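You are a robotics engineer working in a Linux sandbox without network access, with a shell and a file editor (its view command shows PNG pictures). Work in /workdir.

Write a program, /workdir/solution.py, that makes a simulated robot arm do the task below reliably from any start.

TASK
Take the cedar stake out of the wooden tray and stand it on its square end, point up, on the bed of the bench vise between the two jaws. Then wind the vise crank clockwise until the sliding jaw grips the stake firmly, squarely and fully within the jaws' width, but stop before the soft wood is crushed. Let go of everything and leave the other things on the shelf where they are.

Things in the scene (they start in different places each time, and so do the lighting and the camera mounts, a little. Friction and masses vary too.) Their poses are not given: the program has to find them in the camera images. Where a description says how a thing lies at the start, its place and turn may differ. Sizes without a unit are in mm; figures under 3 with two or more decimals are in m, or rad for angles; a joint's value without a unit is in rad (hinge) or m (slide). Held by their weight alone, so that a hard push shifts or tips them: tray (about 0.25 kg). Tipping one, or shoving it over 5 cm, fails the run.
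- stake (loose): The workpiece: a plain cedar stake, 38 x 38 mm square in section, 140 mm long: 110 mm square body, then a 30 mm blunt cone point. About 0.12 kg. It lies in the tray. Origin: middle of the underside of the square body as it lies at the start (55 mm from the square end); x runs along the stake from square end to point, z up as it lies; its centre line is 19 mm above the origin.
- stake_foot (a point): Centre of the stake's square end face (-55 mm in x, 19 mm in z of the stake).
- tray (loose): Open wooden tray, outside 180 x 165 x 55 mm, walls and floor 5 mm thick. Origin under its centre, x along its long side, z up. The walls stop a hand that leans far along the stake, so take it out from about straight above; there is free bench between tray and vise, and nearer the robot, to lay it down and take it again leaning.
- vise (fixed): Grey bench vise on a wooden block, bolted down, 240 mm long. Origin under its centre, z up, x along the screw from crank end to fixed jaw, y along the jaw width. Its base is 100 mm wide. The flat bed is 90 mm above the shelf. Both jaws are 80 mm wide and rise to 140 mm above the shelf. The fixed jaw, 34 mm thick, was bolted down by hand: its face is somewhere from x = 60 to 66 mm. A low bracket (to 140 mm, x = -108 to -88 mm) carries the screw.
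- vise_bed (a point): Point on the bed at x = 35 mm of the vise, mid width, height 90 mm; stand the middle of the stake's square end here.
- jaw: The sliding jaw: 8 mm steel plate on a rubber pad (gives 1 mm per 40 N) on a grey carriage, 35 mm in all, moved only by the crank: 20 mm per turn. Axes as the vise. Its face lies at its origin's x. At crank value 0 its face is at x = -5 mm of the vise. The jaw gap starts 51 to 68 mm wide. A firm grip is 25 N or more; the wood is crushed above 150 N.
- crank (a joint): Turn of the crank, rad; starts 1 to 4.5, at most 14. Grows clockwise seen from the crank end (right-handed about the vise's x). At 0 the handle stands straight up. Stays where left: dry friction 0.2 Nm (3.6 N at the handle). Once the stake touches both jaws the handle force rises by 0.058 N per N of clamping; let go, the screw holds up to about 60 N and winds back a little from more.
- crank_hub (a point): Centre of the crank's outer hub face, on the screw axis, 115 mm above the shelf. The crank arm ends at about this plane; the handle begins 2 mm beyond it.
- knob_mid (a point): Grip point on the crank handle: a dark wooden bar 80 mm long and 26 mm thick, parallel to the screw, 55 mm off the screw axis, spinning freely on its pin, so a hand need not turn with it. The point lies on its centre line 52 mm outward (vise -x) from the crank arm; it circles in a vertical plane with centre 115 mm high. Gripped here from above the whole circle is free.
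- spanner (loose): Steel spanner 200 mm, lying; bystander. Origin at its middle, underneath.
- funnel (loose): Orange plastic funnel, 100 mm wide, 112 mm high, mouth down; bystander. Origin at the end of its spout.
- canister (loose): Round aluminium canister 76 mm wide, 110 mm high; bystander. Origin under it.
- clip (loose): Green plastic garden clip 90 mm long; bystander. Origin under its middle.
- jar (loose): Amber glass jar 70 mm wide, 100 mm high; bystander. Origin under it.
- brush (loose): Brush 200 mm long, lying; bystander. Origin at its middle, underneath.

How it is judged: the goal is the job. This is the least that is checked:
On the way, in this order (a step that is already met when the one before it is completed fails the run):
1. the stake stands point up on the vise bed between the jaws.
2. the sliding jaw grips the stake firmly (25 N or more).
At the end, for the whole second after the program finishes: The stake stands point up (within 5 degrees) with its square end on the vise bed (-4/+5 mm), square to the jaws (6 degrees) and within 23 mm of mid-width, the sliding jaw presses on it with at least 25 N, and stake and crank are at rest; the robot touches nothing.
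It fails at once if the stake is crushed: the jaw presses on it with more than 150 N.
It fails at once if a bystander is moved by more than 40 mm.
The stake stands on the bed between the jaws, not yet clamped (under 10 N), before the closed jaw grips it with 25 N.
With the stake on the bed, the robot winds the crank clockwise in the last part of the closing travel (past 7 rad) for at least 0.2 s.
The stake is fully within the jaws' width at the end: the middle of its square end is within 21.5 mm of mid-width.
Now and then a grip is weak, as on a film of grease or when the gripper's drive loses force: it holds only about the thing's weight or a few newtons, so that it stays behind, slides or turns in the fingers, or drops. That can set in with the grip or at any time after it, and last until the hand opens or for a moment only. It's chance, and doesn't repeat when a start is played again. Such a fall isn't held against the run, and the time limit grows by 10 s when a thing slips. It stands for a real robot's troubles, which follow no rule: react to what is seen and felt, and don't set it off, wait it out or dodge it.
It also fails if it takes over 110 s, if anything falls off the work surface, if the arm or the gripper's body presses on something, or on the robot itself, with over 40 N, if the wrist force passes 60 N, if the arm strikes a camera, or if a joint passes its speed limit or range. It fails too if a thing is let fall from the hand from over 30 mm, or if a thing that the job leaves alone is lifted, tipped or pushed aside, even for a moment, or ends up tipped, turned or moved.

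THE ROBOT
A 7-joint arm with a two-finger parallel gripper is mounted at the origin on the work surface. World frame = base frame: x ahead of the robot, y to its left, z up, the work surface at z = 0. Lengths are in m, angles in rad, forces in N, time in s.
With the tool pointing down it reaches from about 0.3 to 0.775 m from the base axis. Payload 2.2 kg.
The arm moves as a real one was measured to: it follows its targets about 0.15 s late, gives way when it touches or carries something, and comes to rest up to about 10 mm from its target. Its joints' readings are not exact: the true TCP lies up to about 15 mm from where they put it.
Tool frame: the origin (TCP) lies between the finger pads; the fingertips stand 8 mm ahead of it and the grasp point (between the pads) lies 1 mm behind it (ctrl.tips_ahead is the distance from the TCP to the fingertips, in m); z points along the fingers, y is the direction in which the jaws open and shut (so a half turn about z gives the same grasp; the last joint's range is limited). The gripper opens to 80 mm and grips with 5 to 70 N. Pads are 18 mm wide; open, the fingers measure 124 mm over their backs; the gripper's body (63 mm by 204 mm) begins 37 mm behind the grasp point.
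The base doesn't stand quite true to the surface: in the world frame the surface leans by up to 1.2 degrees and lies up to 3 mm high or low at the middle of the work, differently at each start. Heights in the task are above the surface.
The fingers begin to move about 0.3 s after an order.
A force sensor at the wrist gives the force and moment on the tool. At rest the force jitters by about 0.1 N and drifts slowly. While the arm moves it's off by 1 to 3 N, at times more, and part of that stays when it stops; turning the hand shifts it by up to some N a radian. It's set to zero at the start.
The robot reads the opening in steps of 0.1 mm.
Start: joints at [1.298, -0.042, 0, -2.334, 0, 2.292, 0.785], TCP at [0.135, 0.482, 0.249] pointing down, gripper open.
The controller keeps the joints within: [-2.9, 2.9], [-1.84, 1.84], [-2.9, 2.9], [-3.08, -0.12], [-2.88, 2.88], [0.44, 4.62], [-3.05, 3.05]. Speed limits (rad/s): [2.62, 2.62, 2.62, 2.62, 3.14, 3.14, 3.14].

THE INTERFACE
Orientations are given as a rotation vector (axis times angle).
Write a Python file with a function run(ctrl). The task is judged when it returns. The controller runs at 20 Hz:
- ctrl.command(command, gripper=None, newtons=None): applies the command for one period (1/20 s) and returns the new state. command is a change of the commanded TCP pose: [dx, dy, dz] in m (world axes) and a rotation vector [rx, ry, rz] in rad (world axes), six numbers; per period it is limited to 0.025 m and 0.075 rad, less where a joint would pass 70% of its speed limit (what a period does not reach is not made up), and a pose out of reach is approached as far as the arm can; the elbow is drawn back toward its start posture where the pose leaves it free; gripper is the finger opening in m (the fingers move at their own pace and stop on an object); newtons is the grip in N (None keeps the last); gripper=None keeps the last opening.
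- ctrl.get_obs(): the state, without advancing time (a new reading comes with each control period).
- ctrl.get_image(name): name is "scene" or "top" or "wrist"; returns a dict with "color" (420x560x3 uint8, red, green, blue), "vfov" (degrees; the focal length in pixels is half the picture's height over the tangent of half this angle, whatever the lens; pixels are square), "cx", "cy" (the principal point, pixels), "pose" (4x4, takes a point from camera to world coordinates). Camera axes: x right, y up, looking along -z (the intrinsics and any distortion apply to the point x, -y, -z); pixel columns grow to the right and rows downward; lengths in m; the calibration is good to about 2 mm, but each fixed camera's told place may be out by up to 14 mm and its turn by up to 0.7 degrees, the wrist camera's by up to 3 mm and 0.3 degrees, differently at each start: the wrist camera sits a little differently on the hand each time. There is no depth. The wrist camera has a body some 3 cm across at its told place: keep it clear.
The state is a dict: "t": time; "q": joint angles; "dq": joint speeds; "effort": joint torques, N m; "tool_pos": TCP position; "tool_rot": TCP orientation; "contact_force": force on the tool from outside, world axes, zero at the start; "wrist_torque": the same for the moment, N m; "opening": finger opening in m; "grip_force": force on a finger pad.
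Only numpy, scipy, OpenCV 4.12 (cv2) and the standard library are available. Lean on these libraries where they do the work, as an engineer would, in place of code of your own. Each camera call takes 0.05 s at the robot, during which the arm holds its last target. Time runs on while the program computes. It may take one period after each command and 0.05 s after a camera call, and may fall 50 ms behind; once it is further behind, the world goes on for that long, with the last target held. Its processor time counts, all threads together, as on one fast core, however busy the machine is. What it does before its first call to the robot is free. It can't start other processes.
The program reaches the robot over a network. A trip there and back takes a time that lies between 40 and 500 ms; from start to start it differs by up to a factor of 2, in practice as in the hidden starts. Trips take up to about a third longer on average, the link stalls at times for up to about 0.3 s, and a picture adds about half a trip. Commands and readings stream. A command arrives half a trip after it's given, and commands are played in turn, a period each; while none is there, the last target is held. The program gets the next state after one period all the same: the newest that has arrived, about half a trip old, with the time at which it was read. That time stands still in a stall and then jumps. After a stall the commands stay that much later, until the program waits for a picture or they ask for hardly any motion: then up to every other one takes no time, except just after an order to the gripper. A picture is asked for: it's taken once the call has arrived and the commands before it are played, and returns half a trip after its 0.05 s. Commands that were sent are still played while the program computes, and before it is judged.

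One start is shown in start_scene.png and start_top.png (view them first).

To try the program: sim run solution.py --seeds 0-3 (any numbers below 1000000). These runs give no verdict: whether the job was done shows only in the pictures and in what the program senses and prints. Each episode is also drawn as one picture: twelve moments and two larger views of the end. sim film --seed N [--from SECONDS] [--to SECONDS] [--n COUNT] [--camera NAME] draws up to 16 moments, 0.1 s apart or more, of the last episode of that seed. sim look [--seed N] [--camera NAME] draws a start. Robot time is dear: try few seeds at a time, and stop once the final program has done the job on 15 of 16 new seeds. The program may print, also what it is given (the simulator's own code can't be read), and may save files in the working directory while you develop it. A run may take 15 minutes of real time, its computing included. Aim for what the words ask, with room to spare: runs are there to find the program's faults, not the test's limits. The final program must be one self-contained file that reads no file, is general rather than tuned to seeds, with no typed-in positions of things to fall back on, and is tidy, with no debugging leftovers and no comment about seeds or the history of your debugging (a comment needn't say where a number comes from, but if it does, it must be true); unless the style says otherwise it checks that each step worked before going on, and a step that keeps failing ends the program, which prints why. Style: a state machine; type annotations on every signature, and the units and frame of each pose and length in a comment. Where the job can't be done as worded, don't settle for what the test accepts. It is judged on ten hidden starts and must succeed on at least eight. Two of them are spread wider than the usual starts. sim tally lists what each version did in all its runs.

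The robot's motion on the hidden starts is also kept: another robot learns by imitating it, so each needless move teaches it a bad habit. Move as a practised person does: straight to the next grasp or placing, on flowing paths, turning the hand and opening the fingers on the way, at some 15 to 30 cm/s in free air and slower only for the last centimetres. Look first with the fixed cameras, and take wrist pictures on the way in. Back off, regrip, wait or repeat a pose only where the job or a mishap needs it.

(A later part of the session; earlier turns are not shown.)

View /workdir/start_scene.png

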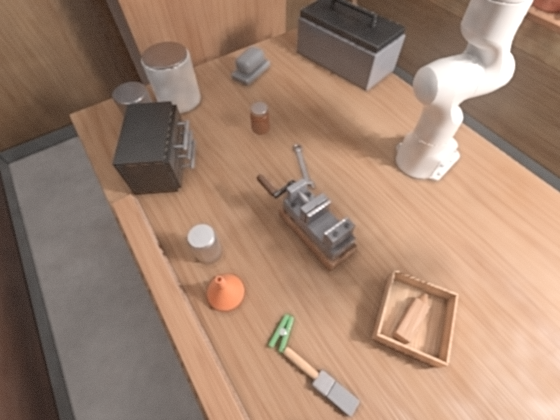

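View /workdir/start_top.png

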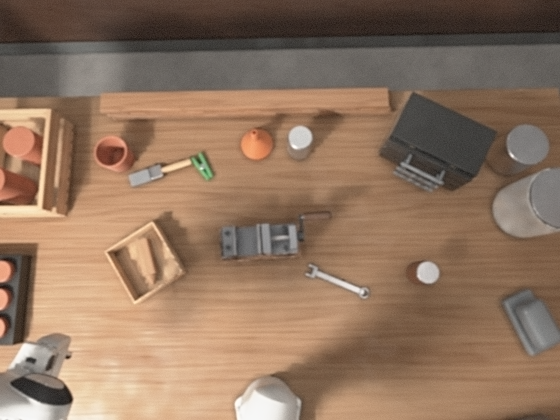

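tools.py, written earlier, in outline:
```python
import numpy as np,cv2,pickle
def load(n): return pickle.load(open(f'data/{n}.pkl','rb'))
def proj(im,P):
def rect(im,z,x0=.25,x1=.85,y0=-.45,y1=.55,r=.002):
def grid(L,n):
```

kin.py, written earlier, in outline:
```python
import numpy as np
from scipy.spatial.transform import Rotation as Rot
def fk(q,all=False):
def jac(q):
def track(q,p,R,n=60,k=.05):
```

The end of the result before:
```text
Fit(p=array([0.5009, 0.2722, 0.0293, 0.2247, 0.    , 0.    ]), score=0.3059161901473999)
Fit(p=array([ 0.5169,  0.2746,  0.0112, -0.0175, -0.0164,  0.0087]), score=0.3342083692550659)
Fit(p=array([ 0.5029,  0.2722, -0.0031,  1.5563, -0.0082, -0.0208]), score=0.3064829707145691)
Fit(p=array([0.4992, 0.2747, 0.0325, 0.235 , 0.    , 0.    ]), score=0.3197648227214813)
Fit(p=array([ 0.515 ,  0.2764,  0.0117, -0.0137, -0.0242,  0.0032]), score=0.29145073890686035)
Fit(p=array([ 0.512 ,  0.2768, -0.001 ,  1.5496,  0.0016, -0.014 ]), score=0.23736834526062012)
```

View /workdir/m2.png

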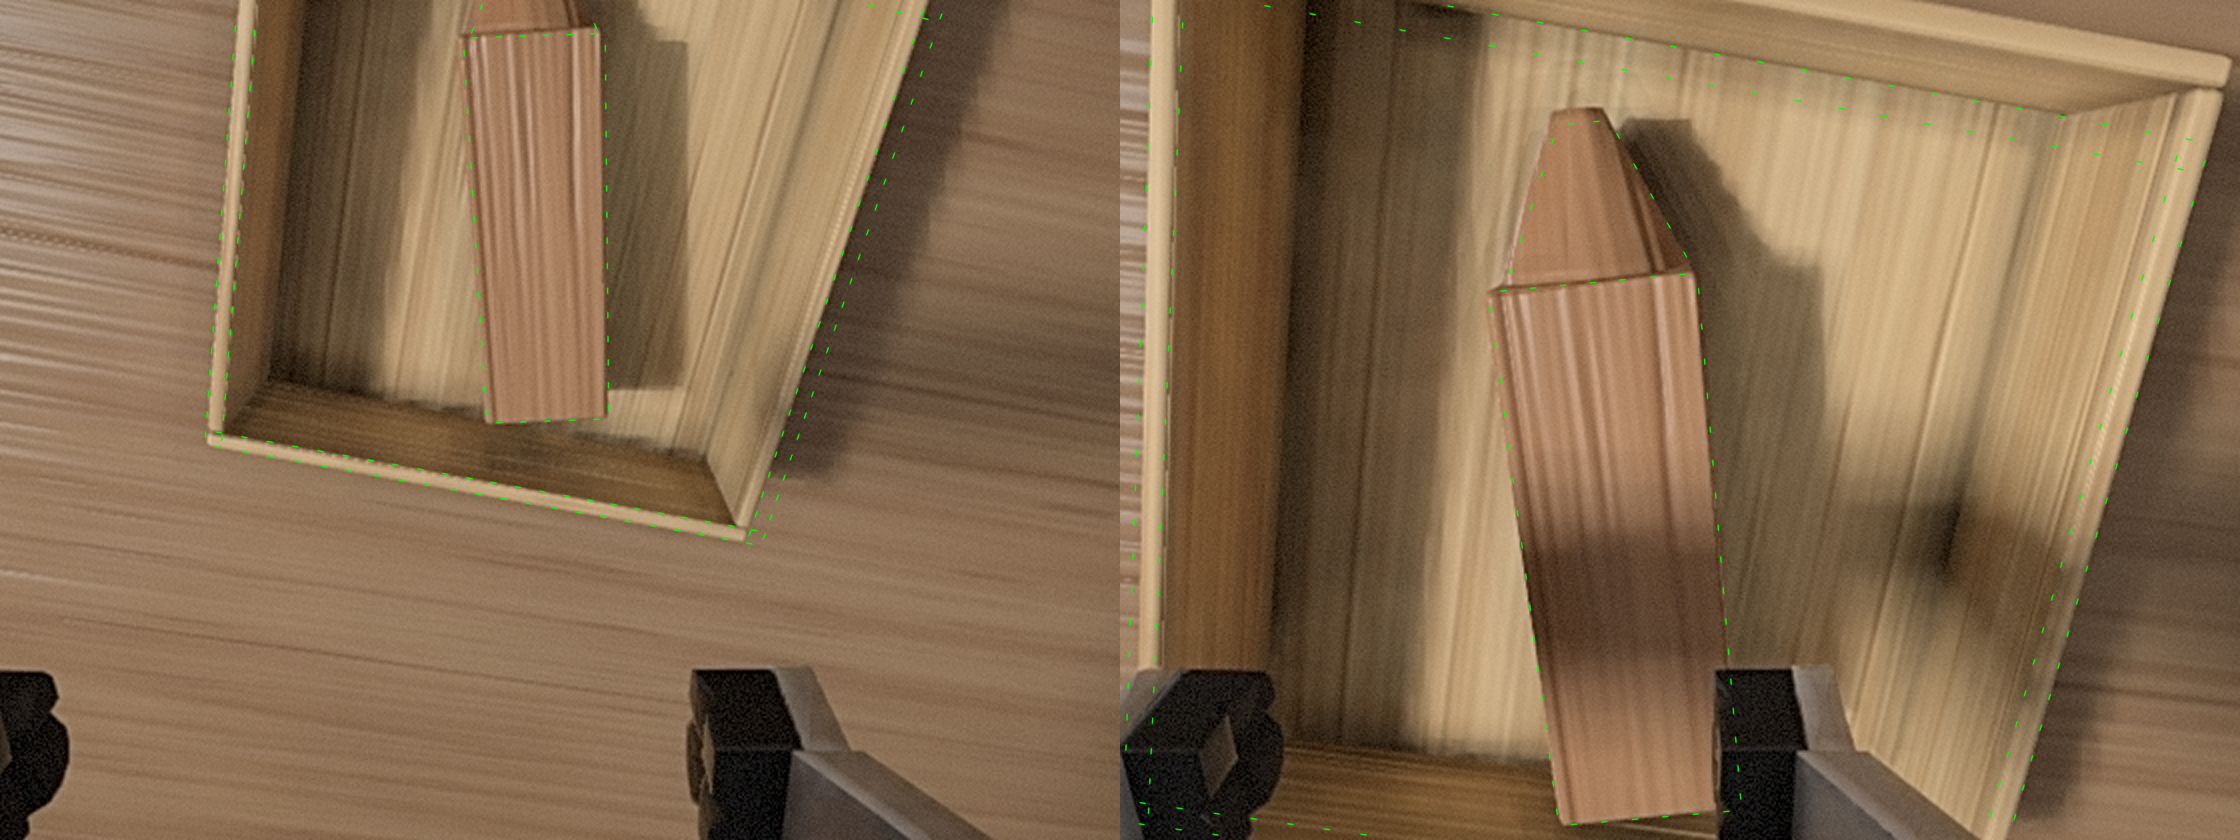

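```bash
cd /workdir; cat > t6.py <<'E'
from tools import *
from kin import *
np.set_printoptions(precision=3,suppress=True,linewidth=200)
D=load('e_24');L=D['log'];C=np.array([l[0] for l in L]);g=lambda k:np.array([l[1][k] for l in L]);P=g('tool_pos');Q=g('q')
for a,b,ax in ((0,40,0),(52,86,2),(86,150,1),(184,218,2),(284,318,1)):
    n=np.arange(a,b);best=[]
    for d in np.arange(3,9,.1):
        c=np.interp(n-d,n,C[a:b,ax],left=C[a-1,ax] if a else C[0,ax]);e=(P[a:b,ax]-c)[6:];best.append((e.std()*1e3,d))
    print(a,min(best))
for k in (0,.01,.02,.05,.1):
  for its in (1,):
    q=Q0.copy();out=[]
    for i,c in enumerate(C[:386]):
        for j in range(4):
            T,J=jac(q);e=np.r_[c[:3]-T[:3,3],Rot.from_matrix(hand(*c[3:])@T[:3,:3].T).as_rotvec()]
            Ji=J.T@np.linalg.inv(J@J.T+1e-4*np.eye(6))
            q=np.clip(q+Ji@e+(np.eye(7)-Ji@J)@(Q0-q)*k*(j==0),LO,HI)
        out.append(q)
    print(k,[np.round(out[i-1][2]-Q[i-1][2],2).item() for i,_ in D['im'][1:10]],out[217])
print(Q[217])
E
python3 t6.py
```

```text
0 (np.float64(4.510583963897678), np.float64(7.5000000000000036))
52 (np.float64(1.4919117173380363), np.float64(7.900000000000004))
86 (np.float64(1.56571501239236), np.float64(7.700000000000005))
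184 (np.float64(1.1279249965982743), np.float64(7.700000000000005))
284 (np.float64(1.1978902961192832), np.float64(7.5000000000000036))
0 [-0.11, -0.16, -0.6, -0.41, -0.28, -0.45, -0.71, -0.7, -0.72] [ 1.252  1.234 -1.251 -2.009 -0.305  2.244  2.757]
0.01 [-0.11, -0.17, -0.63, -0.44, -0.31, -0.45, -0.66, -0.62, -0.61] [ 1.28   1.317 -1.288 -2.014 -0.189  2.263  2.679]
0.02 [-0.12, -0.18, -0.65, -0.45, -0.33, -0.42, -0.6, -0.58, -0.57] [ 1.288  1.346 -1.3   -2.016 -0.148  2.268  2.652]
0.05 [-0.12, -0.19, -0.65, -0.46, -0.33, -0.33, -0.55, -0.54, -0.53] [ 1.295  1.368 -1.308 -2.016 -0.118  2.271  2.632]
0.1 [-0.13, -0.2, -0.63, -0.46, -0.34, -0.28, -0.55, -0.53, -0.52] [ 1.297  1.377 -1.311 -2.017 -0.106  2.272  2.623]
[ 1.036  0.851 -0.975 -1.975 -0.781  2.045  3.033]
```

```bash
cd /workdir; cat > probe3.py <<'E'
import numpy as np, pickle
from scipy.spatial.transform import Rotation as Rot
def hand(yaw,pitch):
    return (Rot.from_rotvec([0,0,yaw])*Rot.from_rotvec([0,-pitch,0])*Rot.from_rotvec([np.pi,0,0]))
def run(ctrl):
    np.set_printoptions(precision=3,suppress=True,linewidth=200)
    o=ctrl.get_obs();D={'log':[]}
    R=Rot.from_rotvec(o['tool_rot']).as_matrix()
    cur=np.r_[o['tool_pos'],np.arctan2(R[1,0],R[0,0]),0]
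    def step(n,g=None):
        nonlocal cur
        d=np.r_[n[:3]-cur[:3],(hand(*n[3:])*hand(*cur[3:]).inv()).as_rotvec()]
        o=ctrl.command(d,gripper=g);cur=n;D['log'].append((n,o));return o
    def go(p,yaw,pitch,T,wait=12):
        a=cur;b=np.r_[p,np.radians([yaw,pitch])];N=int(T*20)
        for i in range(N):
            s=(i+1)/N;s=s*s*(3-2*s);o=step(a+s*(b-a))
        for i in range(wait): o=step(cur)
        if wait: print(p,yaw,pitch,o['q'],(o['tool_pos']-cur[:3])*1e3,(Rot.from_rotvec(o['tool_rot'])*hand(*cur[3:]).inv()).as_rotvec())
    go([.47,.3,.15],0,10,2.2,0)
    go([.42,.15,.3],-90,60,2.5,0)
    go([.42,.08,.26],-105,80,1)
    go([.42,.08,.19],-105,80,1)
    go([.42,-.2,.19],-105,80,2)
    go([.42,-.2,.19],-75,80,1.5)
    go([.42,-.2,.28],-90,80,1,0)
    go([.65,-.2,.26],-108,80,2)
    go([.65,.08,.26],-108,80,2)
    pickle.dump(D,open(f'data/k.pkl','wb'))
E
sim run probe3.py --seeds 24
cat > t6.py <<'E'
from tools import *
from kin import *
np.set_printoptions(precision=2,suppress=True,linewidth=200)
for nm in ('e_24','k'):
  L=load(nm)['log'];C=np.array([l[0] for l in L]);Q=np.array([l[1]['q'] for l in L])
  for name,W in (('q3',[0,0,1,0,0,0,0]),('noq1',[0,1,1,1,1,1,1]),('noq17',[0,1,1,1,1,1,0]),('all',[1]*7)):
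   for k in (.02,.05,.1,.3):
    q=Q0.copy();out=[]
    for i,c in enumerate(C[:386]):
        for j in range(4):
            T,J=jac(q);e=np.r_[c[:3]-T[:3,3],Rot.from_matrix(hand(*c[3:])@T[:3,:3].T).as_rotvec()]
            Ji=J.T@np.linalg.inv(J@J.T+1e-4*np.eye(6))
            q=np.clip(q+Ji@e+(np.eye(7)-Ji@J)@((Q0-q)*W)*k*(j==0),LO,HI)
        out.append(q)
    out=np.array(out);n=len(out)-8;print(nm,name,k,np.sqrt(((out[:n]-Q[8:n+8])**2).mean(0)))
E
python3 t6.py
```

```text
seed 24: ran (20.23 s)
  peaks (forces smoothed over 0.04 s; joint_speed as a share of its limit): {'wrist_N': 0.9, 'joint_speed': 0.69}
  printed:
    [0.42, 0.08, 0.26] -105 80 [ 1.594  0.58  -1.067 -2.154 -0.512  1.661  3.021] [ 11.289  17.017 -23.2  ] [0.152 0.068 0.184]
    [0.42, 0.08, 0.19] -105 80 [ 1.525  0.751 -0.979 -2.138 -0.392  1.745  3.02 ] [  6.987  17.542 -16.989] [0.135 0.089 0.164]
    [0.42, -0.2, 0.19] -105 80 [ 1.239  0.798 -1.238 -2.458 -0.708  2.339  3.02 ] [  6.935  21.785 -21.736] [0.154 0.074 0.132]
    [0.42, -0.2, 0.19] -75 80 [ 1.448  1.398 -1.409 -2.751 -0.619  3.271  2.923] [ 10.874  17.362 -22.416] [0.09  0.141 0.141]
    [0.65, -0.2, 0.26] -108 80 [ 0.795  1.117 -1.114 -1.581 -0.375  2.047  2.557] [ 10.56   17.885 -25.275] [0.135 0.091 0.173]
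    [0.65, 0.08, 0.26] -108 80 [ 0.816  1.057 -0.678 -1.114 -0.508  1.41   2.718] [  9.083  17.815 -22.579] [0.17  0.087 0.173]
seed 24 drawn, picture: /workdir/pics/film_38_24.png
1 run
e_24 q3 0.02 [0.09 0.04 0.1  0.02 0.05 0.03 0.03]
e_24 q3 0.05 [0.22 0.07 0.25 0.03 0.11 0.08 0.05]
e_24 q3 0.1 [0.35 0.09 0.39 0.03 0.15 0.11 0.07]
e_24 q3 0.3 [0.49 0.12 0.54 0.03 0.21 0.16 0.09]
e_24 noq1 0.02 [0.28 0.25 0.34 0.04 0.31 0.14 0.19]
e_24 noq1 0.05 [0.24 0.29 0.3  0.04 0.36 0.14 0.22]
e_24 noq1 0.1 [0.25 0.34 0.32 0.04 0.42 0.15 0.26]
e_24 noq1 0.3 [0.27 0.36 0.34 0.04 0.46 0.16 0.29]
e_24 noq17 0.02 [0.08 0.04 0.09 0.02 0.04 0.03 0.03]
e_24 noq17 0.05 [0.14 0.05 0.16 0.02 0.07 0.05 0.04]
e_24 noq17 0.1 [0.23 0.06 0.26 0.03 0.1  0.06 0.06]
e_24 noq17 0.3 [0.31 0.08 0.35 0.03 0.13 0.08 0.07]
e_24 all 0.02 [0.38 0.34 0.46 0.04 0.46 0.16 0.29]
e_24 all 0.05 [0.37 0.36 0.45 0.04 0.47 0.16 0.3 ]
e_24 all 0.1 [0.36 0.36 0.44 0.04 0.48 0.16 0.3 ]
e_24 all 0.3 [0.36 0.36 0.43 0.04 0.49 0.16 0.31]
k q3 0.02 [0.13 0.1  0.13 0.08 0.07 0.16 0.09]
k q3 0.05 [0.2  0.09 0.22 0.09 0.11 0.18 0.09]
k q3 0.1 [0.27 0.12 0.31 0.09 0.22 0.21 0.12]
k q3 0.3 [0.37 0.22 0.46 0.1  0.47 0.27 0.27]
k noq1 0.02 [0.12 0.27 0.2  0.07 0.4  0.13 0.2 ]
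k noq1 0.05 [0.16 0.31 0.21 0.08 0.54 0.14 0.31]
k noq1 0.1 [0.2  0.33 0.23 0.08 0.57 0.15 0.35]
k noq1 0.3 [0.23 0.35 0.26 0.08 0.59 0.15 0.37]
k noq17 0.02 [0.13 0.1  0.13 0.08 0.08 0.17 0.1 ]
k noq17 0.05 [0.19 0.09 0.2  0.09 0.12 0.18 0.11]
k noq17 0.1 [0.24 0.1  0.26 0.09 0.17 0.2  0.13]
k noq17 0.3 [0.29 0.13 0.32 0.1  0.26 0.23 0.18]
k all 0.02 [0.12 0.25 0.2  0.07 0.38 0.13 0.18]
k all 0.05 [0.15 0.3  0.2  0.08 0.52 0.14 0.3 ]
k all 0.1 [0.17 0.32 0.21 0.08 0.56 0.15 0.33]
k all 0.3 [0.18 0.33 0.22 0.08 0.58 0.15 0.35]
```

```bash
cd /workdir; python3 -c "
from tools import *
from kin import *
L=load('k')['log'];n=np.arange(len(L)-8)
C=np.array([l[0] for l in L]);g=lambda k:np.array([l[1][k] for l in L])[8:]
re=np.array([(Rot.from_rotvec(r)*Rot.from_matrix(hand(*c[3:])).inv()).as_rotvec() for r,c in zip(g('tool_rot'),C)])
plot([('poserr mm',n,(g('tool_pos')-C[:-8,:3])*1e3),('roterr',n,re),('q',n,g('q')),('dq',n,g('dq'))],'m.png')"
```

View /workdir/m.png

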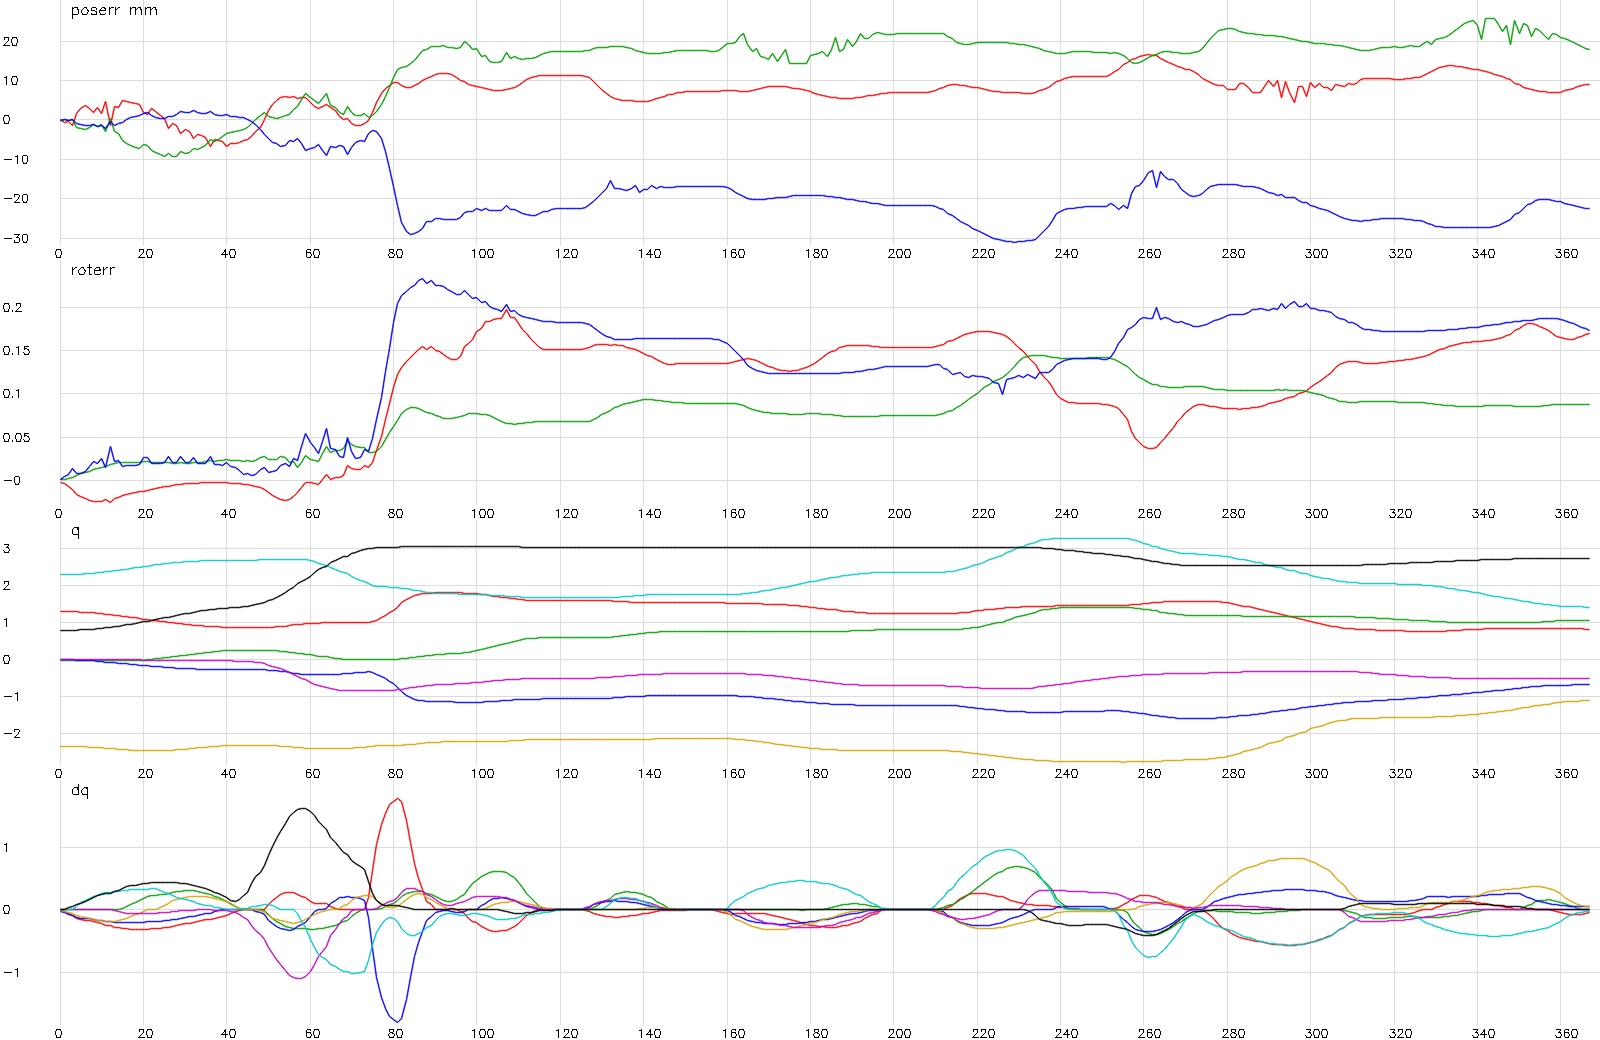

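```bash
cd /workdir; cat > t7.py <<'E'
from kin import *
from scipy.interpolate import PchipInterpolator as PI
np.set_printoptions(precision=2,suppress=True,linewidth=200)
W=np.array([0,1,1,1,1,1,0.])
def sim(q,P,k=.015):
    Q=[q]
    for c in P:
        Rt=hand(*c[3:])
        for j in range(2):
            T,J=jac(q);e=np.r_[c[:3]-T[:3,3],Rot.from_matrix(Rt@T[:3,:3].T).as_rotvec()]
            Ji=J.T@np.linalg.inv(J@J.T+1e-4*np.eye(6));d=Ji@e+(np.eye(7)-Ji@J)@((Q0-q)*W)*k*(j==0)
            lock=(q+d>HI)|(q+d<LO)
            if lock.any():
                dl=(np.clip(q+d,LO,HI)-q)*lock;J2=J*~lock;d=dl+J2.T@np.linalg.solve(J2@J2.T+1e-4*np.eye(6),e-J@dl)
            q=np.clip(q+d,LO,HI)
        Q.append(q)
    return np.array(Q),np.linalg.norm(fk(q)[:3,3]-P[-1][:3])
def path(K,n):
    K=np.array(K);d=np.diff(K,axis=0);s=np.r_[0,np.cumsum(np.linalg.norm(d*[1,1,1,.2,.2],axis=1))];return PI(s,K)(np.linspace(0,s[-1],n))
rng=np.random.default_rng(0);R=np.radians
cases=[(rng.uniform(.37,.6),rng.uniform(.22,.48),R(rng.uniform(-55,55)+180*(i%3==0)),rng.uniform(.40,.65),rng.uniform(-.22,.05),R(-90+rng.uniform(-16,16))) for i in range(24)]
if __name__=='__main__':
 res={}
 for tx,ty,h,vx,vy,vh in cases:
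  q=sim(Q0,path([[.135,.482,.249,1.298,0],[tx,ty,.15,h,.17],[tx,ty,.04,h,.17]],60))[0][-1]
  ax=np.array([-np.cos(vh),-np.sin(vh)]);bed=np.array([vx,vy])+.035*ax
  for lp,dy,fy,fp in ((45,15,.5,.5),(60,0,.5,.5),(60,15,.5,.5),(60,15,.7,.2),(60,15,.3,.7),(70,20,.5,.5),(50,25,.5,.5)):
    look=np.r_[bed+.10*ax,.27,vh+R(dy),R(lp)];a=np.array([tx,ty,.13,h,.17]);mid=(a+look)/2;mid[2]=.23;mid[3]=h+fy*(look[3]-h);mid[4]=.17+fp*(look[4]-.17)
    P=np.vstack([path([[tx,ty,.04,h,.17],a,mid,look],60),path([look,np.r_[bed,.255,vh,R(80)],np.r_[bed,.185,vh,R(80)]],30)])
    Q,e=sim(q,P);dq=abs(np.diff(Q,axis=0));T=(dq/[1.5,1.5,1.5,1.5,1.8,1.8,1.8]).max(1)
    res.setdefault((lp,dy,fy,fp),[]).append((T[:60].sum(),T[60:].sum(),dq.max(),e*1e3,Q[-1][1],Q[:,5].max(),Q[-1][0]))
 for k,v in res.items(): print(k,np.mean(v,0),np.max(v,0))
E
python3 t7.py
```

```text
(45, 15, 0.5, 0.5) [1.64 0.68 0.25 0.   0.4  2.88 0.41] [3.27 1.54 0.78 0.   1.26 3.15 1.53]
(60, 0, 0.5, 0.5) [ 2.01  1.15  0.45 26.87  0.63  3.15  0.96] [  5.4   18.91   5.76 644.88   1.47   4.62   2.9 ]
(60, 15, 0.5, 0.5) [ 1.83  1.3   0.37 10.17  0.76  3.32  0.68] [  3.42  20.59   1.79 244.19   1.66   4.62   1.66]
(60, 15, 0.7, 0.2) [2.03 0.51 0.34 0.   0.39 2.76 0.39] [4.15 1.75 1.01 0.   1.15 2.94 1.66]
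(60, 15, 0.3, 0.7) [ 2.21  1.72  0.43 16.48  0.41  3.58  0.09] [  4.11  20.55   1.79 244.19   1.66   4.62   1.81]
(70, 20, 0.5, 0.5) [ 2.16  1.06  0.44 17.    0.54  3.35  0.38] [  3.91  17.43   1.8  407.44   1.84   4.62   1.53]
(50, 25, 0.5, 0.5) [1.63 0.74 0.33 0.   0.19 2.93 0.19] [3.28 2.13 0.98 0.   1.41 3.3  1.53]
```

```bash
cd /workdir; cat > t8.py <<'E'
from t7 import *
for tx,ty,h,vx,vy,vh in cases:
  Q,_=sim(Q0,path([[.135,.482,.249,1.298,0],[tx,ty,.15,h,.17],[tx,ty,.04,h,.17]],60));q=Q[-1]
  ax=np.array([-np.cos(vh),-np.sin(vh)]);bed=np.array([vx,vy])+.035*ax
  for lp,dy,fy,fp in ((55,10,.7,.2),):
    look=np.r_[bed+.10*ax,.27,vh+R(dy),R(lp)];a=np.array([tx,ty,.13,h,.17]);mid=(a+look)/2;mid[2]=.23;mid[3]=h+fy*(look[3]-h);mid[4]=.17+fp*(look[4]-.17)
    P=np.vstack([path([[tx,ty,.04,h,.17],a,mid,look],60),path([look,np.r_[bed,.255,vh,R(80)],np.r_[bed,.185,vh,R(80)]],30)])
    Q,e=sim(q,P);dq=abs(np.diff(Q,axis=0));T=(dq/[1.5,1.5,1.5,1.5,1.8,1.8,1.8]).max(1)
    print(np.array([tx,ty,h,vx,vy,vh]),q,Q[60],Q[-1],'%.1f %.1f %.2f'%(T[:60].sum(),T[60:].sum(),dq.max()))
E
python3 t8.py
```

```text
[ 0.52  0.29  2.26  0.4  -0.   -1.34] [ 0.63  0.62 -0.14 -1.99  0.45  2.53 -1.34] [-0.19 -0.3   0.88 -2.57 -0.76  1.97  3.05] [-1.17 -0.95  1.84 -2.58 -0.48  2.23  3.05] 3.1 0.7 0.35
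[ 0.51  0.41  0.08  0.63  0.   -1.85] [ 0.88  0.71 -0.19 -1.89  0.05  2.73  1.39] [ 0.83  0.91 -0.68 -1.15 -0.36  1.54  2.78] [ 0.75  1.15 -0.67 -1.17 -0.55  1.39  2.93] 1.2 0.2 0.05
[ 0.57  0.23  0.44  0.44  0.01 -1.55] [ 0.57  0.63 -0.16 -2.07  0.32  2.85  0.49] [ 1.92  0.27 -1.32 -2.26 -0.65  1.85  3.05] [ 1.66  0.9  -1.15 -2.28 -0.46  1.96  3.05] 2.2 0.4 0.43
[ 0.44  0.33  2.24  0.43 -0.04 -1.49] [ 0.76  0.53 -0.12 -2.17  0.5   2.64 -1.24] [-0.67 -0.24  1.21 -2.45 -0.76  1.95  3.04] [-1.41 -0.93  1.89 -2.46 -0.5   2.16  3.05] 3.3 0.6 0.48
[ 0.51  0.32  0.95  0.65 -0.03 -1.49] [ 0.67  0.61 -0.09 -2.09  0.38  2.83  0.08] [ 1.12  0.6  -0.87 -1.79 -0.58  2.05  2.74] [ 0.97  0.96 -0.83 -1.69 -0.75  1.92  3.  ] 1.6 0.2 0.08
[ 0.53  0.32 -0.7   0.58 -0.08 -1.68] [ 0.82  0.66 -0.25 -1.97 -0.03  2.66  2.13] [ 0.85  0.43 -0.57 -1.85 -0.73  1.85  2.93] [ 0.98  0.9  -0.85 -1.81 -0.69  1.84  3.05] 0.7 0.3 0.03
[ 0.48  0.45  3.97  0.49 -0.07 -1.67] [ 0.78  0.82 -0.03 -1.57  0.01  2.23 -2.44] [ 1.29  0.24 -0.9  -2.15 -0.75  1.85  3.04] [ 1.35  0.9  -1.09 -2.15 -0.54  1.97  3.05] 3.4 0.5 0.19
[ 0.51  0.31 -0.21  0.62 -0.16 -1.5 ] [ 0.79  0.6  -0.22 -2.12 -0.    2.82  1.61] [ 0.8   0.35 -0.67 -2.   -0.92  2.13  2.85] [ 0.93  0.95 -0.97 -1.89 -0.83  2.18  3.05] 0.9 0.4 0.04
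[ 0.39  0.44  0.55  0.46  0.02 -1.82] [ 0.98  0.57 -0.12 -2.18  0.04  2.91  1.08] [ 1.35  0.43 -0.87 -1.94 -0.48  1.67  3.05] [ 1.37  0.91 -0.99 -1.99 -0.38  1.66  3.05] 1.6 0.3 0.14
[ 0.45  0.26  3.05  0.6  -0.16 -1.82] [ 0.77  0.51 -0.24 -2.2   0.38  2.52 -2.05] [ 0.76  0.57 -0.68 -1.7  -0.62  1.87  2.83] [ 0.67  0.9  -0.69 -1.64 -0.77  1.73  3.05] 3.0 0.2 0.16
[ 0.46  0.27 -0.79  0.55 -0.14 -1.47] [ 0.78  0.51 -0.22 -2.27 -0.17  2.79  2.32] [ 0.6   0.09 -0.35 -2.26 -1.09  2.01  3.01] [ 1.26  1.   -1.19 -2.21 -0.7   2.34  3.05] 0.7 1.0 0.37
[ 0.42  0.46 -0.26  0.43 -0.05 -1.33] [ 1.06  0.66 -0.2  -1.96 -0.08  2.69  2.02] [ 0.01 -0.27  0.55 -2.62 -0.93  2.01  3.05] [-1.28 -1.02  1.81 -2.61 -0.54  2.39  3.05] 1.4 0.9 0.18
[ 0.47  0.47  3.14  0.51 -0.05 -1.29] [ 0.77  0.81 -0.01 -1.6   0.16  2.28 -1.71] [ 0.47 -0.07 -0.01 -2.43 -1.11  1.98  3.05] [-1.52 -1.04  1.87 -2.4  -0.63  2.43  3.05] 3.0 1.6 0.60
[ 0.59  0.34  0.49  0.52 -0.08 -1.41] [ 0.68  0.76 -0.15 -1.8   0.22  2.72  0.67] [ 1.04  0.05 -0.65 -2.31 -1.05  1.96  3.04] [ 1.45  0.99 -1.21 -2.28 -0.65  2.3   3.05] 1.4 0.9 0.27
[ 0.47  0.41  0.41  0.63 -0.19 -1.44] [ 0.89  0.64 -0.15 -2.04  0.09  2.83  1.07] [ 0.84  0.34 -0.78 -2.05 -0.97  2.25  2.82] [ 0.93  1.   -1.05 -1.92 -0.85  2.32  3.05] 1.1 0.4 0.05
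[ 0.58  0.47  2.21  0.62  0.04 -1.32] [ 0.65  1.02  0.   -1.23  0.22  2.24 -0.91] [ 1.55  0.68 -1.18 -1.96 -0.42  2.19  2.64] [ 1.31  1.03 -1.03 -1.87 -0.61  2.08  2.96] 2.1 0.3 0.10
[ 0.4   0.47  0.75  0.61 -0.09 -1.72] [ 0.97  0.64 -0.09 -2.04  0.1   2.84  0.84] [ 0.94  0.59 -0.76 -1.73 -0.57  1.89  2.82] [ 0.82  0.91 -0.74 -1.67 -0.72  1.75  3.04] 1.3 0.2 0.07
[ 0.55  0.46 -0.45  0.53 -0.1  -1.33] [ 0.91  0.91 -0.23 -1.51  0.04  2.46  1.98] [ 0.87 -0.02 -0.53 -2.38 -1.17  2.03  3.03] [ 1.45  1.07 -1.27 -2.33 -0.68  2.48  3.05] 1.0 1.6 1.01
[ 0.38  0.41  3.36  0.41 -0.03 -1.84] [ 0.89  0.58 -0.08 -2.05  0.23  2.47 -1.94] [-1.37 -0.43  1.82 -2.18 -0.41  1.77  3.01] [-1.59 -0.94  2.   -2.23 -0.3   1.79  3.01] 4.2 0.4 1.14
[ 0.54  0.35  0.82  0.42  0.01 -1.81] [ 0.69  0.69 -0.11 -1.92  0.29  2.77  0.32] [ 1.68  0.41 -1.17 -2.11 -0.43  1.72  3.05] [ 1.53  0.9  -1.09 -2.16 -0.33  1.72  3.05] 2.0 0.3 0.18
[ 0.45  0.33  0.89  0.54 -0.15 -1.72] [ 0.74  0.52 -0.07 -2.26  0.36  2.94  0.23] [ 0.77  0.28 -0.57 -2.04 -0.85  1.9   2.98] [ 1.04  0.91 -1.01 -2.01 -0.66  2.01  3.05] 1.7 0.5 0.09
[ 0.57  0.28  2.42  0.47 -0.06 -1.54] [ 0.55  0.73 -0.13 -1.77  0.37  2.4  -1.47] [ 1.85  0.06 -1.41 -2.26 -0.91  1.84  3.05] [ 1.53  0.93 -1.19 -2.32 -0.55  2.13  3.05] 3.3 0.6 0.98
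[ 0.56  0.37 -0.41  0.5   0.   -1.5 ] [ 0.83  0.76 -0.24 -1.8   0.03  2.63  1.82] [ 1.31  0.21 -0.78 -2.15 -0.8   1.85  3.05] [ 1.48  0.9  -1.09 -2.15 -0.56  2.    3.05] 1.0 0.5 0.15
[ 0.59  0.32  0.1   0.55  0.01 -1.77] [ 0.7   0.75 -0.2  -1.83  0.15  2.72  1.11] [ 1.08  0.58 -0.71 -1.7  -0.5   1.69  2.93] [ 1.06  0.92 -0.79 -1.71 -0.54  1.6   3.05] 1.2 0.2 0.06
```

```bash
cd /workdir; cat > t8.py <<'E'
from t7 import *
from multiprocessing import Pool
import itertools
G=[sim(Q0,path([[.135,.482,.249,1.298,0],[c[0],c[1],.15,c[2],.17],[c[0],c[1],.04,c[2],.17]],60))[0][-1] for c in cases]
def ev(a_):
  back,b,lp,dy,rm,fy,fp=a_;res=[]
  for (tx,ty,h,vx,vy,vh),q in zip(cases,G):
    ax=np.array([-np.cos(vh),-np.sin(vh)]);out=np.array([ax[1],-ax[0]]);bed=np.array([vx,vy])+.035*ax
    look=np.r_[bed+back*ax+b*out,.255,vh+R(dy),R(lp)];a=np.array([tx,ty,.13,h,.17]);mid=(a+look)/2;mid[2]=.22;mid[3]=h+fy*(look[3]-h);mid[4]=.17+fp*(look[4]-.17)
    mid[:2]*=max(1,rm/np.hypot(*mid[:2]))
    P=np.vstack([path([[tx,ty,.04,h,.17],a,mid,look],60),path([look,np.r_[bed,.25,vh,R(80)],np.r_[bed,.185,vh,R(80)]],30)])
    Q,e=sim(q,P);dq=abs(np.diff(Q,axis=0));T=(dq/[1.5,1.5,1.5,1.5,1.8,1.8,1.8]).max(1)
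    res.append((T[:60].sum(),T[60:].sum(),dq.max(),-Q[:,1].min(),Q[:,5].max()))
  return a_,np.mean(res,0),np.max(res,0)
L=[(back,b,lp,dy,rm,fy,fp) for back,b in ((.1,.05),(.13,.06)) for lp in (60,70) for dy in (0,-10) for rm in (.56,.62) for fy,fp in ((.7,.3),(.85,.4))]
with Pool(4) as p:
  for r in p.map(ev,L):print(*r)
E
OMP_NUM_THREADS=1 python3 t8.py
```

```text
(0.1, 0.05, 60, 0, 0.56, 0.7, 0.3) [ 1.81  0.45  0.16 -0.24  2.79] [ 3.14  1.46  0.79 -0.02  2.94]
(0.1, 0.05, 60, 0, 0.56, 0.85, 0.4) [ 1.77  0.43  0.15 -0.3   2.78] [ 3.21  1.46  0.79 -0.08  2.94]
(0.1, 0.05, 60, 0, 0.62, 0.7, 0.3) [ 1.69  0.42  0.13 -0.32  2.77] [ 2.97  1.46  0.79 -0.19  2.94]
(0.1, 0.05, 60, 0, 0.62, 0.85, 0.4) [ 1.71  0.42  0.14 -0.35  2.77] [ 2.93  1.46  0.79 -0.16  2.94]
(0.1, 0.05, 60, -10, 0.56, 0.7, 0.3) [ 1.89  0.59  0.18 -0.27  2.78] [ 3.28  3.21  1.53 -0.09  2.94]
(0.1, 0.05, 60, -10, 0.56, 0.85, 0.4) [ 1.89  0.55  0.16 -0.32  2.78] [ 3.4   2.47  1.2  -0.08  2.94]
(0.1, 0.05, 60, -10, 0.62, 0.7, 0.3) [ 1.79  0.58  0.16 -0.34  2.76] [ 3.06  3.21  1.53 -0.19  2.94]
(0.1, 0.05, 60, -10, 0.62, 0.85, 0.4) [ 1.82  0.54  0.16 -0.36  2.76] [ 3.1   2.47  1.2  -0.16  2.94]
(0.1, 0.05, 70, 0, 0.56, 0.7, 0.3) [ 1.86  0.54  0.26 -0.26  2.81] [ 3.15  4.39  3.31 -0.06  2.96]
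(0.1, 0.05, 70, 0, 0.56, 0.85, 0.4) [ 1.81  0.49  0.21 -0.31  2.8 ] [ 3.28  3.37  2.14 -0.08  2.96]
(0.1, 0.05, 70, 0, 0.62, 0.7, 0.3) [ 1.74  0.54  0.24 -0.33  2.79] [ 2.98  4.39  3.31 -0.19  2.94]
(0.1, 0.05, 70, 0, 0.62, 0.85, 0.4) [ 1.74  0.49  0.2  -0.35  2.78] [ 2.94  3.37  2.14 -0.16  2.94]
(0.1, 0.05, 70, -10, 0.56, 0.7, 0.3) [ 2.07  0.55  0.21 -0.28  2.8 ] [ 5.61  2.03  2.11 -0.09  2.94]
(0.1, 0.05, 70, -10, 0.56, 0.85, 0.4) [ 2.    0.74  0.29 -0.22  2.87] [4.53 6.77 4.18 1.84 4.62]
(0.1, 0.05, 70, -10, 0.62, 0.7, 0.3) [ 1.96  0.55  0.19 -0.34  2.78] [ 5.61  2.03  2.11 -0.19  2.94]
(0.1, 0.05, 70, -10, 0.62, 0.85, 0.4) [ 1.93  0.74  0.28 -0.27  2.86] [4.53 6.77 4.18 1.84 4.62]
(0.13, 0.06, 60, 0, 0.56, 0.7, 0.3) [ 1.93  0.49  0.24 -0.27  2.78] [ 4.74  1.18  2.96 -0.06  2.94]
(0.13, 0.06, 60, 0, 0.56, 0.85, 0.4) [ 1.83  0.62  0.19 -0.31  2.78] [ 3.26  4.58  1.92 -0.1   2.94]
(0.13, 0.06, 60, 0, 0.62, 0.7, 0.3) [ 1.84  0.47  0.22 -0.33  2.77] [ 4.74  1.18  2.96 -0.19  2.94]
(0.13, 0.06, 60, 0, 0.62, 0.85, 0.4) [ 1.77  0.61  0.19 -0.35  2.77] [ 3.02  4.58  1.92 -0.16  2.94]
(0.13, 0.06, 60, -10, 0.56, 0.7, 0.3) [ 2.02  0.78  0.28 -0.19  2.86] [4.74 5.93 3.9  1.84 4.62]
(0.13, 0.06, 60, -10, 0.56, 0.85, 0.4) [ 2.04  0.75  0.19 -0.32  2.78] [ 5.43  5.3   1.71 -0.1   2.94]
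(0.13, 0.06, 60, -10, 0.62, 0.7, 0.3) [ 1.93  0.77  0.27 -0.24  2.84] [4.74 5.93 3.9  1.84 4.62]
(0.13, 0.06, 60, -10, 0.62, 0.85, 0.4) [ 1.97  0.74  0.19 -0.35  2.76] [ 5.43  5.3   1.71 -0.15  2.94]
(0.13, 0.06, 70, 0, 0.56, 0.7, 0.3) [ 1.93  0.72  0.25 -0.28  2.8 ] [ 3.76  6.86  3.3  -0.09  2.95]
(0.13, 0.06, 70, 0, 0.56, 0.85, 0.4) [ 1.92  0.57  0.2  -0.32  2.8 ] [ 4.13  3.56  1.94 -0.1   2.95]
(0.13, 0.06, 70, 0, 0.62, 0.7, 0.3) [ 1.84  0.71  0.24 -0.33  2.79] [ 3.76  6.86  3.3  -0.18  2.94]
(0.13, 0.06, 70, 0, 0.62, 0.85, 0.4) [ 1.86  0.57  0.19 -0.36  2.78] [ 4.13  3.56  1.94 -0.15  2.94]
(0.13, 0.06, 70, -10, 0.56, 0.7, 0.3) [ 2.13  1.86  0.73 -0.19  2.88] [ 5.86 15.73  5.8   1.84  4.62]
(0.13, 0.06, 70, -10, 0.56, 0.85, 0.4) [ 2.1   1.77  0.68 -0.33  2.79] [ 5.31 14.24  5.8  -0.1   2.94]
(0.13, 0.06, 70, -10, 0.62, 0.7, 0.3) [ 2.05  1.81  0.72 -0.25  2.86] [ 5.86 14.58  5.8   1.84  4.62]
(0.13, 0.06, 70, -10, 0.62, 0.85, 0.4) [ 2.03  1.82  0.67 -0.36  2.78] [ 5.31 15.59  5.8  -0.15  2.94]
```

```bash
cd /workdir; cat > t9.py <<'E'
from t7 import *
def selfm(P,q):
    out=[];Rt=hand(*P[3:]);n0=None
    for i in range(260):
        for j in range(3 if i else 60):
            T,J=jac(q);e=np.r_[P[:3]-T[:3,3],Rot.from_matrix(Rt@T[:3,:3].T).as_rotvec()];d=np.linalg.pinv(J)@e;q=q+d*min(1,.2/(abs(d).max()+1e-9))
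        n=np.linalg.svd(J)[2][-1]
        n*=np.sign(n@n0) if n0 is not None else -np.sign(n[1]);n0=n;q=q+.025*n;out.append(q)
    return np.array(out)
for x,y in ((.42,.05),(.45,-.17),(.53,0),(.62,.05),(.62,-.17)):
  for yaw in (-105,-90,-75):
    o=selfm(np.array([x,y,.22,R(yaw),R(80)]),np.array([1.4,1.5,-1.3,-2.1,0,2.2,2.6]))[:180:18]
    print(x,y,yaw,'q7',o[:,6],'q3',o[:,2],'q2',o[:,1])
E
python3 t9.py
```

```text
0.42 0.05 -105 q7 [2.65 2.87 3.07 3.23 3.34 3.41 3.47 3.54 3.61 3.69] q3 [-1.36 -1.26 -1.1  -0.87 -0.58 -0.27  0.05  0.36  0.67  0.96] q2 [1.32 1.04 0.78 0.59 0.47 0.42 0.41 0.43 0.51 0.66]
0.42 0.05 -90 q7 [2.63 2.85 3.06 3.22 3.32 3.38 3.43 3.46 3.5  3.55] q3 [-1.37 -1.33 -1.23 -1.05 -0.78 -0.48 -0.16  0.15  0.47  0.78] q2 [1.32 1.05 0.79 0.56 0.41 0.33 0.3  0.3  0.34 0.42]
0.42 0.05 -75 q7 [2.61 2.84 3.06 3.23 3.34 3.39 3.42 3.44 3.46 3.47] q3 [-1.39 -1.4  -1.37 -1.28 -1.07 -0.78 -0.47 -0.15  0.17  0.48] q2 [1.32 1.09 0.85 0.59 0.37 0.26 0.21 0.19 0.19 0.22]
0.45 -0.17 -105 q7 [2.56 2.79 2.99 3.15 3.26 3.32 3.36 3.38 3.41 3.43] q3 [-1.38 -1.35 -1.28 -1.13 -0.9  -0.6  -0.29  0.03  0.34  0.65] q2 [1.38 1.15 0.91 0.67 0.48 0.38 0.33 0.32 0.34 0.4 ]
0.45 -0.17 -90 q7 [2.55 2.79 3.01 3.19 3.31 3.36 3.39 3.4  3.41 3.41] q3 [-1.38 -1.41 -1.4  -1.35 -1.2  -0.95 -0.65 -0.33 -0.02  0.3 ] q2 [1.4  1.22 1.01 0.77 0.52 0.35 0.26 0.22 0.21 0.22]
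0.45 -0.17 -75 q7 [2.56 2.81 3.07 3.28 3.41 3.47 3.47 3.47 3.46 3.46] q3 [-1.38 -1.45 -1.49 -1.5  -1.47 -1.38 -1.18 -0.88 -0.57 -0.25] q2 [1.43 1.35 1.24 1.06 0.8  0.5  0.27 0.16 0.12 0.11]
0.53 0 -105 q7 [2.6  2.79 2.97 3.11 3.21 3.28 3.34 3.4  3.45 3.49] q3 [-1.34 -1.2  -1.   -0.75 -0.45 -0.14  0.18  0.49  0.79  1.06] q2 [1.39 1.14 0.91 0.74 0.64 0.59 0.6  0.66 0.77 0.95]
0.53 0 -90 q7 [2.57 2.78 2.97 3.11 3.21 3.27 3.31 3.35 3.38 3.4 ] q3 [-1.36 -1.27 -1.14 -0.93 -0.66 -0.35 -0.04  0.28  0.59  0.88] q2 [1.38 1.14 0.9  0.7  0.56 0.49 0.46 0.48 0.55 0.68]
0.53 0 -75 q7 [2.56 2.79 2.99 3.15 3.24 3.3  3.32 3.34 3.35 3.36] q3 [-1.38 -1.35 -1.29 -1.15 -0.92 -0.64 -0.33 -0.01  0.31  0.62] q2 [1.39 1.18 0.96 0.73 0.54 0.42 0.36 0.35 0.36 0.42]
0.62 0.05 -105 q7 [2.59 2.75 2.89 3.   3.09 3.16 3.2  3.23 3.22 3.16] q3 [-1.32 -1.08 -0.82 -0.52 -0.21  0.11  0.43  0.74  1.02  1.26] q2 [1.46 1.25 1.08 0.96 0.9  0.9  0.95 1.05 1.19 1.35]
0.62 0.05 -90 q7 [2.56 2.74 2.89 3.01 3.09 3.15 3.2  3.22 3.23 3.2 ] q3 [-1.34 -1.17 -0.95 -0.69 -0.4  -0.08  0.23  0.55  0.84  1.09] q2 [1.43 1.21 1.01 0.85 0.76 0.72 0.74 0.81 0.93 1.1 ]
0.62 0.05 -75 q7 [2.54 2.74 2.92 3.04 3.13 3.18 3.21 3.22 3.23 3.21] q3 [-1.36 -1.25 -1.1  -0.89 -0.61 -0.31  0.    0.32  0.63  0.91] q2 [1.42 1.2  0.99 0.81 0.67 0.6  0.58 0.6  0.68 0.82]
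0.62 -0.17 -105 q7 [2.52 2.7  2.86 2.98 3.07 3.12 3.16 3.18 3.18 3.15] q3 [-1.36 -1.19 -0.99 -0.74 -0.45 -0.14  0.18  0.49  0.78  1.05] q2 [1.46 1.24 1.04 0.88 0.78 0.73 0.74 0.79 0.91 1.07]
0.62 -0.17 -90 q7 [2.51 2.71 2.89 3.03 3.11 3.16 3.19 3.2  3.2  3.18] q3 [-1.37 -1.28 -1.14 -0.94 -0.68 -0.38 -0.07  0.25  0.56  0.84] q2 [1.45 1.25 1.04 0.85 0.7  0.62 0.59 0.6  0.66 0.79]
0.62 -0.17 -75 q7 [2.5  2.74 2.96 3.12 3.21 3.25 3.26 3.26 3.25 3.23] q3 [-1.38 -1.36 -1.3  -1.18 -0.98 -0.71 -0.4  -0.09  0.23  0.54] q2 [1.46 1.31 1.14 0.94 0.74 0.59 0.5  0.47 0.48 0.53]
```

```bash
cd /workdir; cat > t8.py <<'E'
from t7 import *
from multiprocessing import Pool
rng=np.random.default_rng(1)
cases=[(rng.uniform(.37,.6),rng.uniform(.22,.48),R(rng.uniform(-55,55)+180*(i%3==0)),rng.uniform(.41,.64),rng.uniform(-.22,.04),R(-90+rng.uniform(-15,15))) for i in range(80)]
G=[sim(Q0,path([[.135,.482,.249,1.298,0],[c[0],c[1],.15,c[2],.17],[c[0],c[1],.04,c[2],.17]],60))[0][-1] for c in cases]
def ev(a_):
  back,b,lp,dy,rm,fy,fp,fin=a_;res=[]
  for (tx,ty,h,vx,vy,vh),q in zip(cases,G):
    ax=np.array([-np.cos(vh),-np.sin(vh)]);out=np.array([ax[1],-ax[0]]);bed=np.array([vx,vy])+.035*ax
    look=np.r_[bed+back*ax+b*out,.255,vh+R(dy),R(lp)];a=np.array([tx,ty,.13,h,.17]);mid=(a+look)/2;mid[2]=.22;mid[3]=h+fy*(look[3]-h);mid[4]=.17+fp*(look[4]-.17)
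    mid[:2]*=max(1,rm/np.hypot(*mid[:2]))
    P=np.vstack([path([[tx,ty,.04,h,.17],a,mid,look],60),path([look,np.r_[bed,.25,vh,R(fin)],np.r_[bed,.185,vh,R(fin)]],30)])
    Q,e=sim(q,P);dq=abs(np.diff(Q,axis=0));T=(dq/[1.5,1.5,1.5,1.5,1.8,1.8,1.8]).max(1)
    res.append((T[:60].sum(),T[60:].sum(),dq.max(),-Q[:,1].min(),Q[:,5].max()))
  res=np.array(res);w=np.argsort(-res[:,2])[:2]
  return a_,np.mean(res,0)[:3],np.max(res,0),(res[:,2]>.3).sum(),np.array(cases)[w,3:].tolist() and np.array(cases)[w,3:].ravel()
L=[(back,b,lp,dy,.62,.8,.4,fin) for back,b in ((.1,.05),(.1,.09),(.07,.07)) for lp in (50,60) for dy in (10,0) for fin in (80,75)]
with Pool(4) as p:
  for r in p.map(ev,L):print(*r)
E
OMP_NUM_THREADS=1 python3 t8.py
```

```text
(0.1, 0.05, 50, 10, 0.62, 0.8, 0.4, 80) [1.53 0.47 0.14] [3.2  2.37 1.07 1.24 3.09] 5 [ 0.47 -0.15 -1.4   0.47 -0.18 -1.32]
(0.1, 0.05, 50, 10, 0.62, 0.8, 0.4, 75) [1.53 0.43 0.14] [3.2  2.24 1.19 1.13 3.09] 5 [ 0.47 -0.15 -1.4   0.47 -0.18 -1.32]
(0.1, 0.05, 50, 0, 0.62, 0.8, 0.4, 80) [1.59 0.46 0.12] [3.36 2.28 1.11 1.24 3.09] 3 [ 0.47 -0.18 -1.32  0.51 -0.19 -1.33]
(0.1, 0.05, 50, 0, 0.62, 0.8, 0.4, 75) [1.59 0.44 0.11] [3.36 2.22 0.78 1.13 3.09] 3 [ 0.47 -0.18 -1.32  0.51 -0.19 -1.33]
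(0.1, 0.05, 60, 10, 0.62, 0.8, 0.4, 80) [1.59 0.35 0.12] [3.24 1.19 0.85 1.24 3.09] 3 [ 0.47 -0.18 -1.32  0.51 -0.19 -1.33]
(0.1, 0.05, 60, 10, 0.62, 0.8, 0.4, 75) [1.59 0.32 0.12] [3.24 1.11 0.85 1.13 3.09] 3 [ 0.47 -0.18 -1.32  0.51 -0.19 -1.33]
(0.1, 0.05, 60, 0, 0.62, 0.8, 0.4, 80) [1.63 0.49 0.18] [ 3.43  7.88  5.8  -0.04  3.09] 1 [ 0.6   0.02 -1.82  0.51 -0.19 -1.33]
(0.1, 0.05, 60, 0, 0.62, 0.8, 0.4, 75) [1.63 0.46 0.18] [ 3.43  6.94  5.8  -0.04  3.09] 1 [ 0.6   0.02 -1.82  0.51 -0.19 -1.33]
(0.1, 0.09, 50, 10, 0.62, 0.8, 0.4, 80) [1.53 0.46 0.11] [ 3.31  1.25  0.42 -0.    3.09] 3 [ 0.47 -0.18 -1.32  0.51 -0.19 -1.33]
(0.1, 0.09, 50, 10, 0.62, 0.8, 0.4, 75) [1.53 0.46 0.13] [3.31 2.97 1.63 1.13 3.09] 2 [ 0.47 -0.18 -1.32  0.51 -0.19 -1.33]
(0.1, 0.09, 50, 0, 0.62, 0.8, 0.4, 80) [1.61 0.52 0.11] [ 3.56  1.07  0.37 -0.04  3.09] 1 [ 0.47 -0.18 -1.32  0.58  0.01 -1.81]
(0.1, 0.09, 50, 0, 0.62, 0.8, 0.4, 75) [1.61 0.71 0.18] [ 3.56 16.76  5.65  1.84  4.62] 3 [ 0.62  0.   -1.72  0.47 -0.18 -1.32]
(0.1, 0.09, 60, 10, 0.62, 0.8, 0.4, 80) [1.57 0.52 0.16] [ 3.37  9.74  4.63 -0.04  3.09] 1 [ 0.6   0.02 -1.82  0.51 -0.19 -1.33]
(0.1, 0.09, 60, 10, 0.62, 0.8, 0.4, 75) [1.57 0.47 0.15] [ 3.37  5.95  3.92 -0.04  3.09] 1 [ 0.6   0.02 -1.82  0.51 -0.19 -1.33]
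(0.1, 0.09, 60, 0, 0.62, 0.8, 0.4, 80) [1.66 0.65 0.18] [ 3.73 11.14  4.84 -0.04  3.09] 3 [ 0.63 -0.02 -1.66  0.6   0.02 -1.82]
(0.1, 0.09, 60, 0, 0.62, 0.8, 0.4, 75) [1.66 0.76 0.23] [ 3.73 13.34  5.8  -0.04  3.09] 3 [ 0.63 -0.02 -1.66  0.6   0.02 -1.82]
(0.07, 0.07, 50, 10, 0.62, 0.8, 0.4, 80) [1.51 0.46 0.13] [3.17 2.67 1.45 1.24 3.09] 3 [ 0.47 -0.18 -1.32  0.51 -0.19 -1.33]
(0.07, 0.07, 50, 10, 0.62, 0.8, 0.4, 75) [1.51 0.42 0.12] [3.17 2.13 0.82 1.13 3.09] 3 [ 0.47 -0.18 -1.32  0.47 -0.15 -1.4 ]
(0.07, 0.07, 50, 0, 0.62, 0.8, 0.4, 80) [1.57 0.45 0.11] [ 3.33  1.16  0.37 -0.03  3.09] 2 [ 0.51 -0.19 -1.33  0.47 -0.18 -1.32]
(0.07, 0.07, 50, 0, 0.62, 0.8, 0.4, 75) [1.57 0.43 0.11] [ 3.33  1.15  0.53 -0.02  3.09] 2 [ 0.47 -0.18 -1.32  0.51 -0.19 -1.33]
(0.07, 0.07, 60, 10, 0.62, 0.8, 0.4, 80) [1.55 0.35 0.11] [ 3.21  0.94  0.37 -0.04  3.09] 1 [ 0.51 -0.19 -1.33  0.53 -0.1  -1.33]
(0.07, 0.07, 60, 10, 0.62, 0.8, 0.4, 75) [1.55 0.33 0.1 ] [ 3.21  0.86  0.31 -0.04  3.09] 1 [ 0.51 -0.19 -1.33  0.47 -0.18 -1.32]
(0.07, 0.07, 60, 0, 0.62, 0.8, 0.4, 80) [1.61 0.51 0.18] [ 3.4   8.93  5.8  -0.04  3.09] 1 [ 0.6   0.02 -1.82  0.51 -0.19 -1.33]
(0.07, 0.07, 60, 0, 0.62, 0.8, 0.4, 75) [1.61 0.47 0.15] [ 3.4   5.99  3.91 -0.04  3.09] 1 [ 0.6   0.02 -1.82  0.58  0.01 -1.81]
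```

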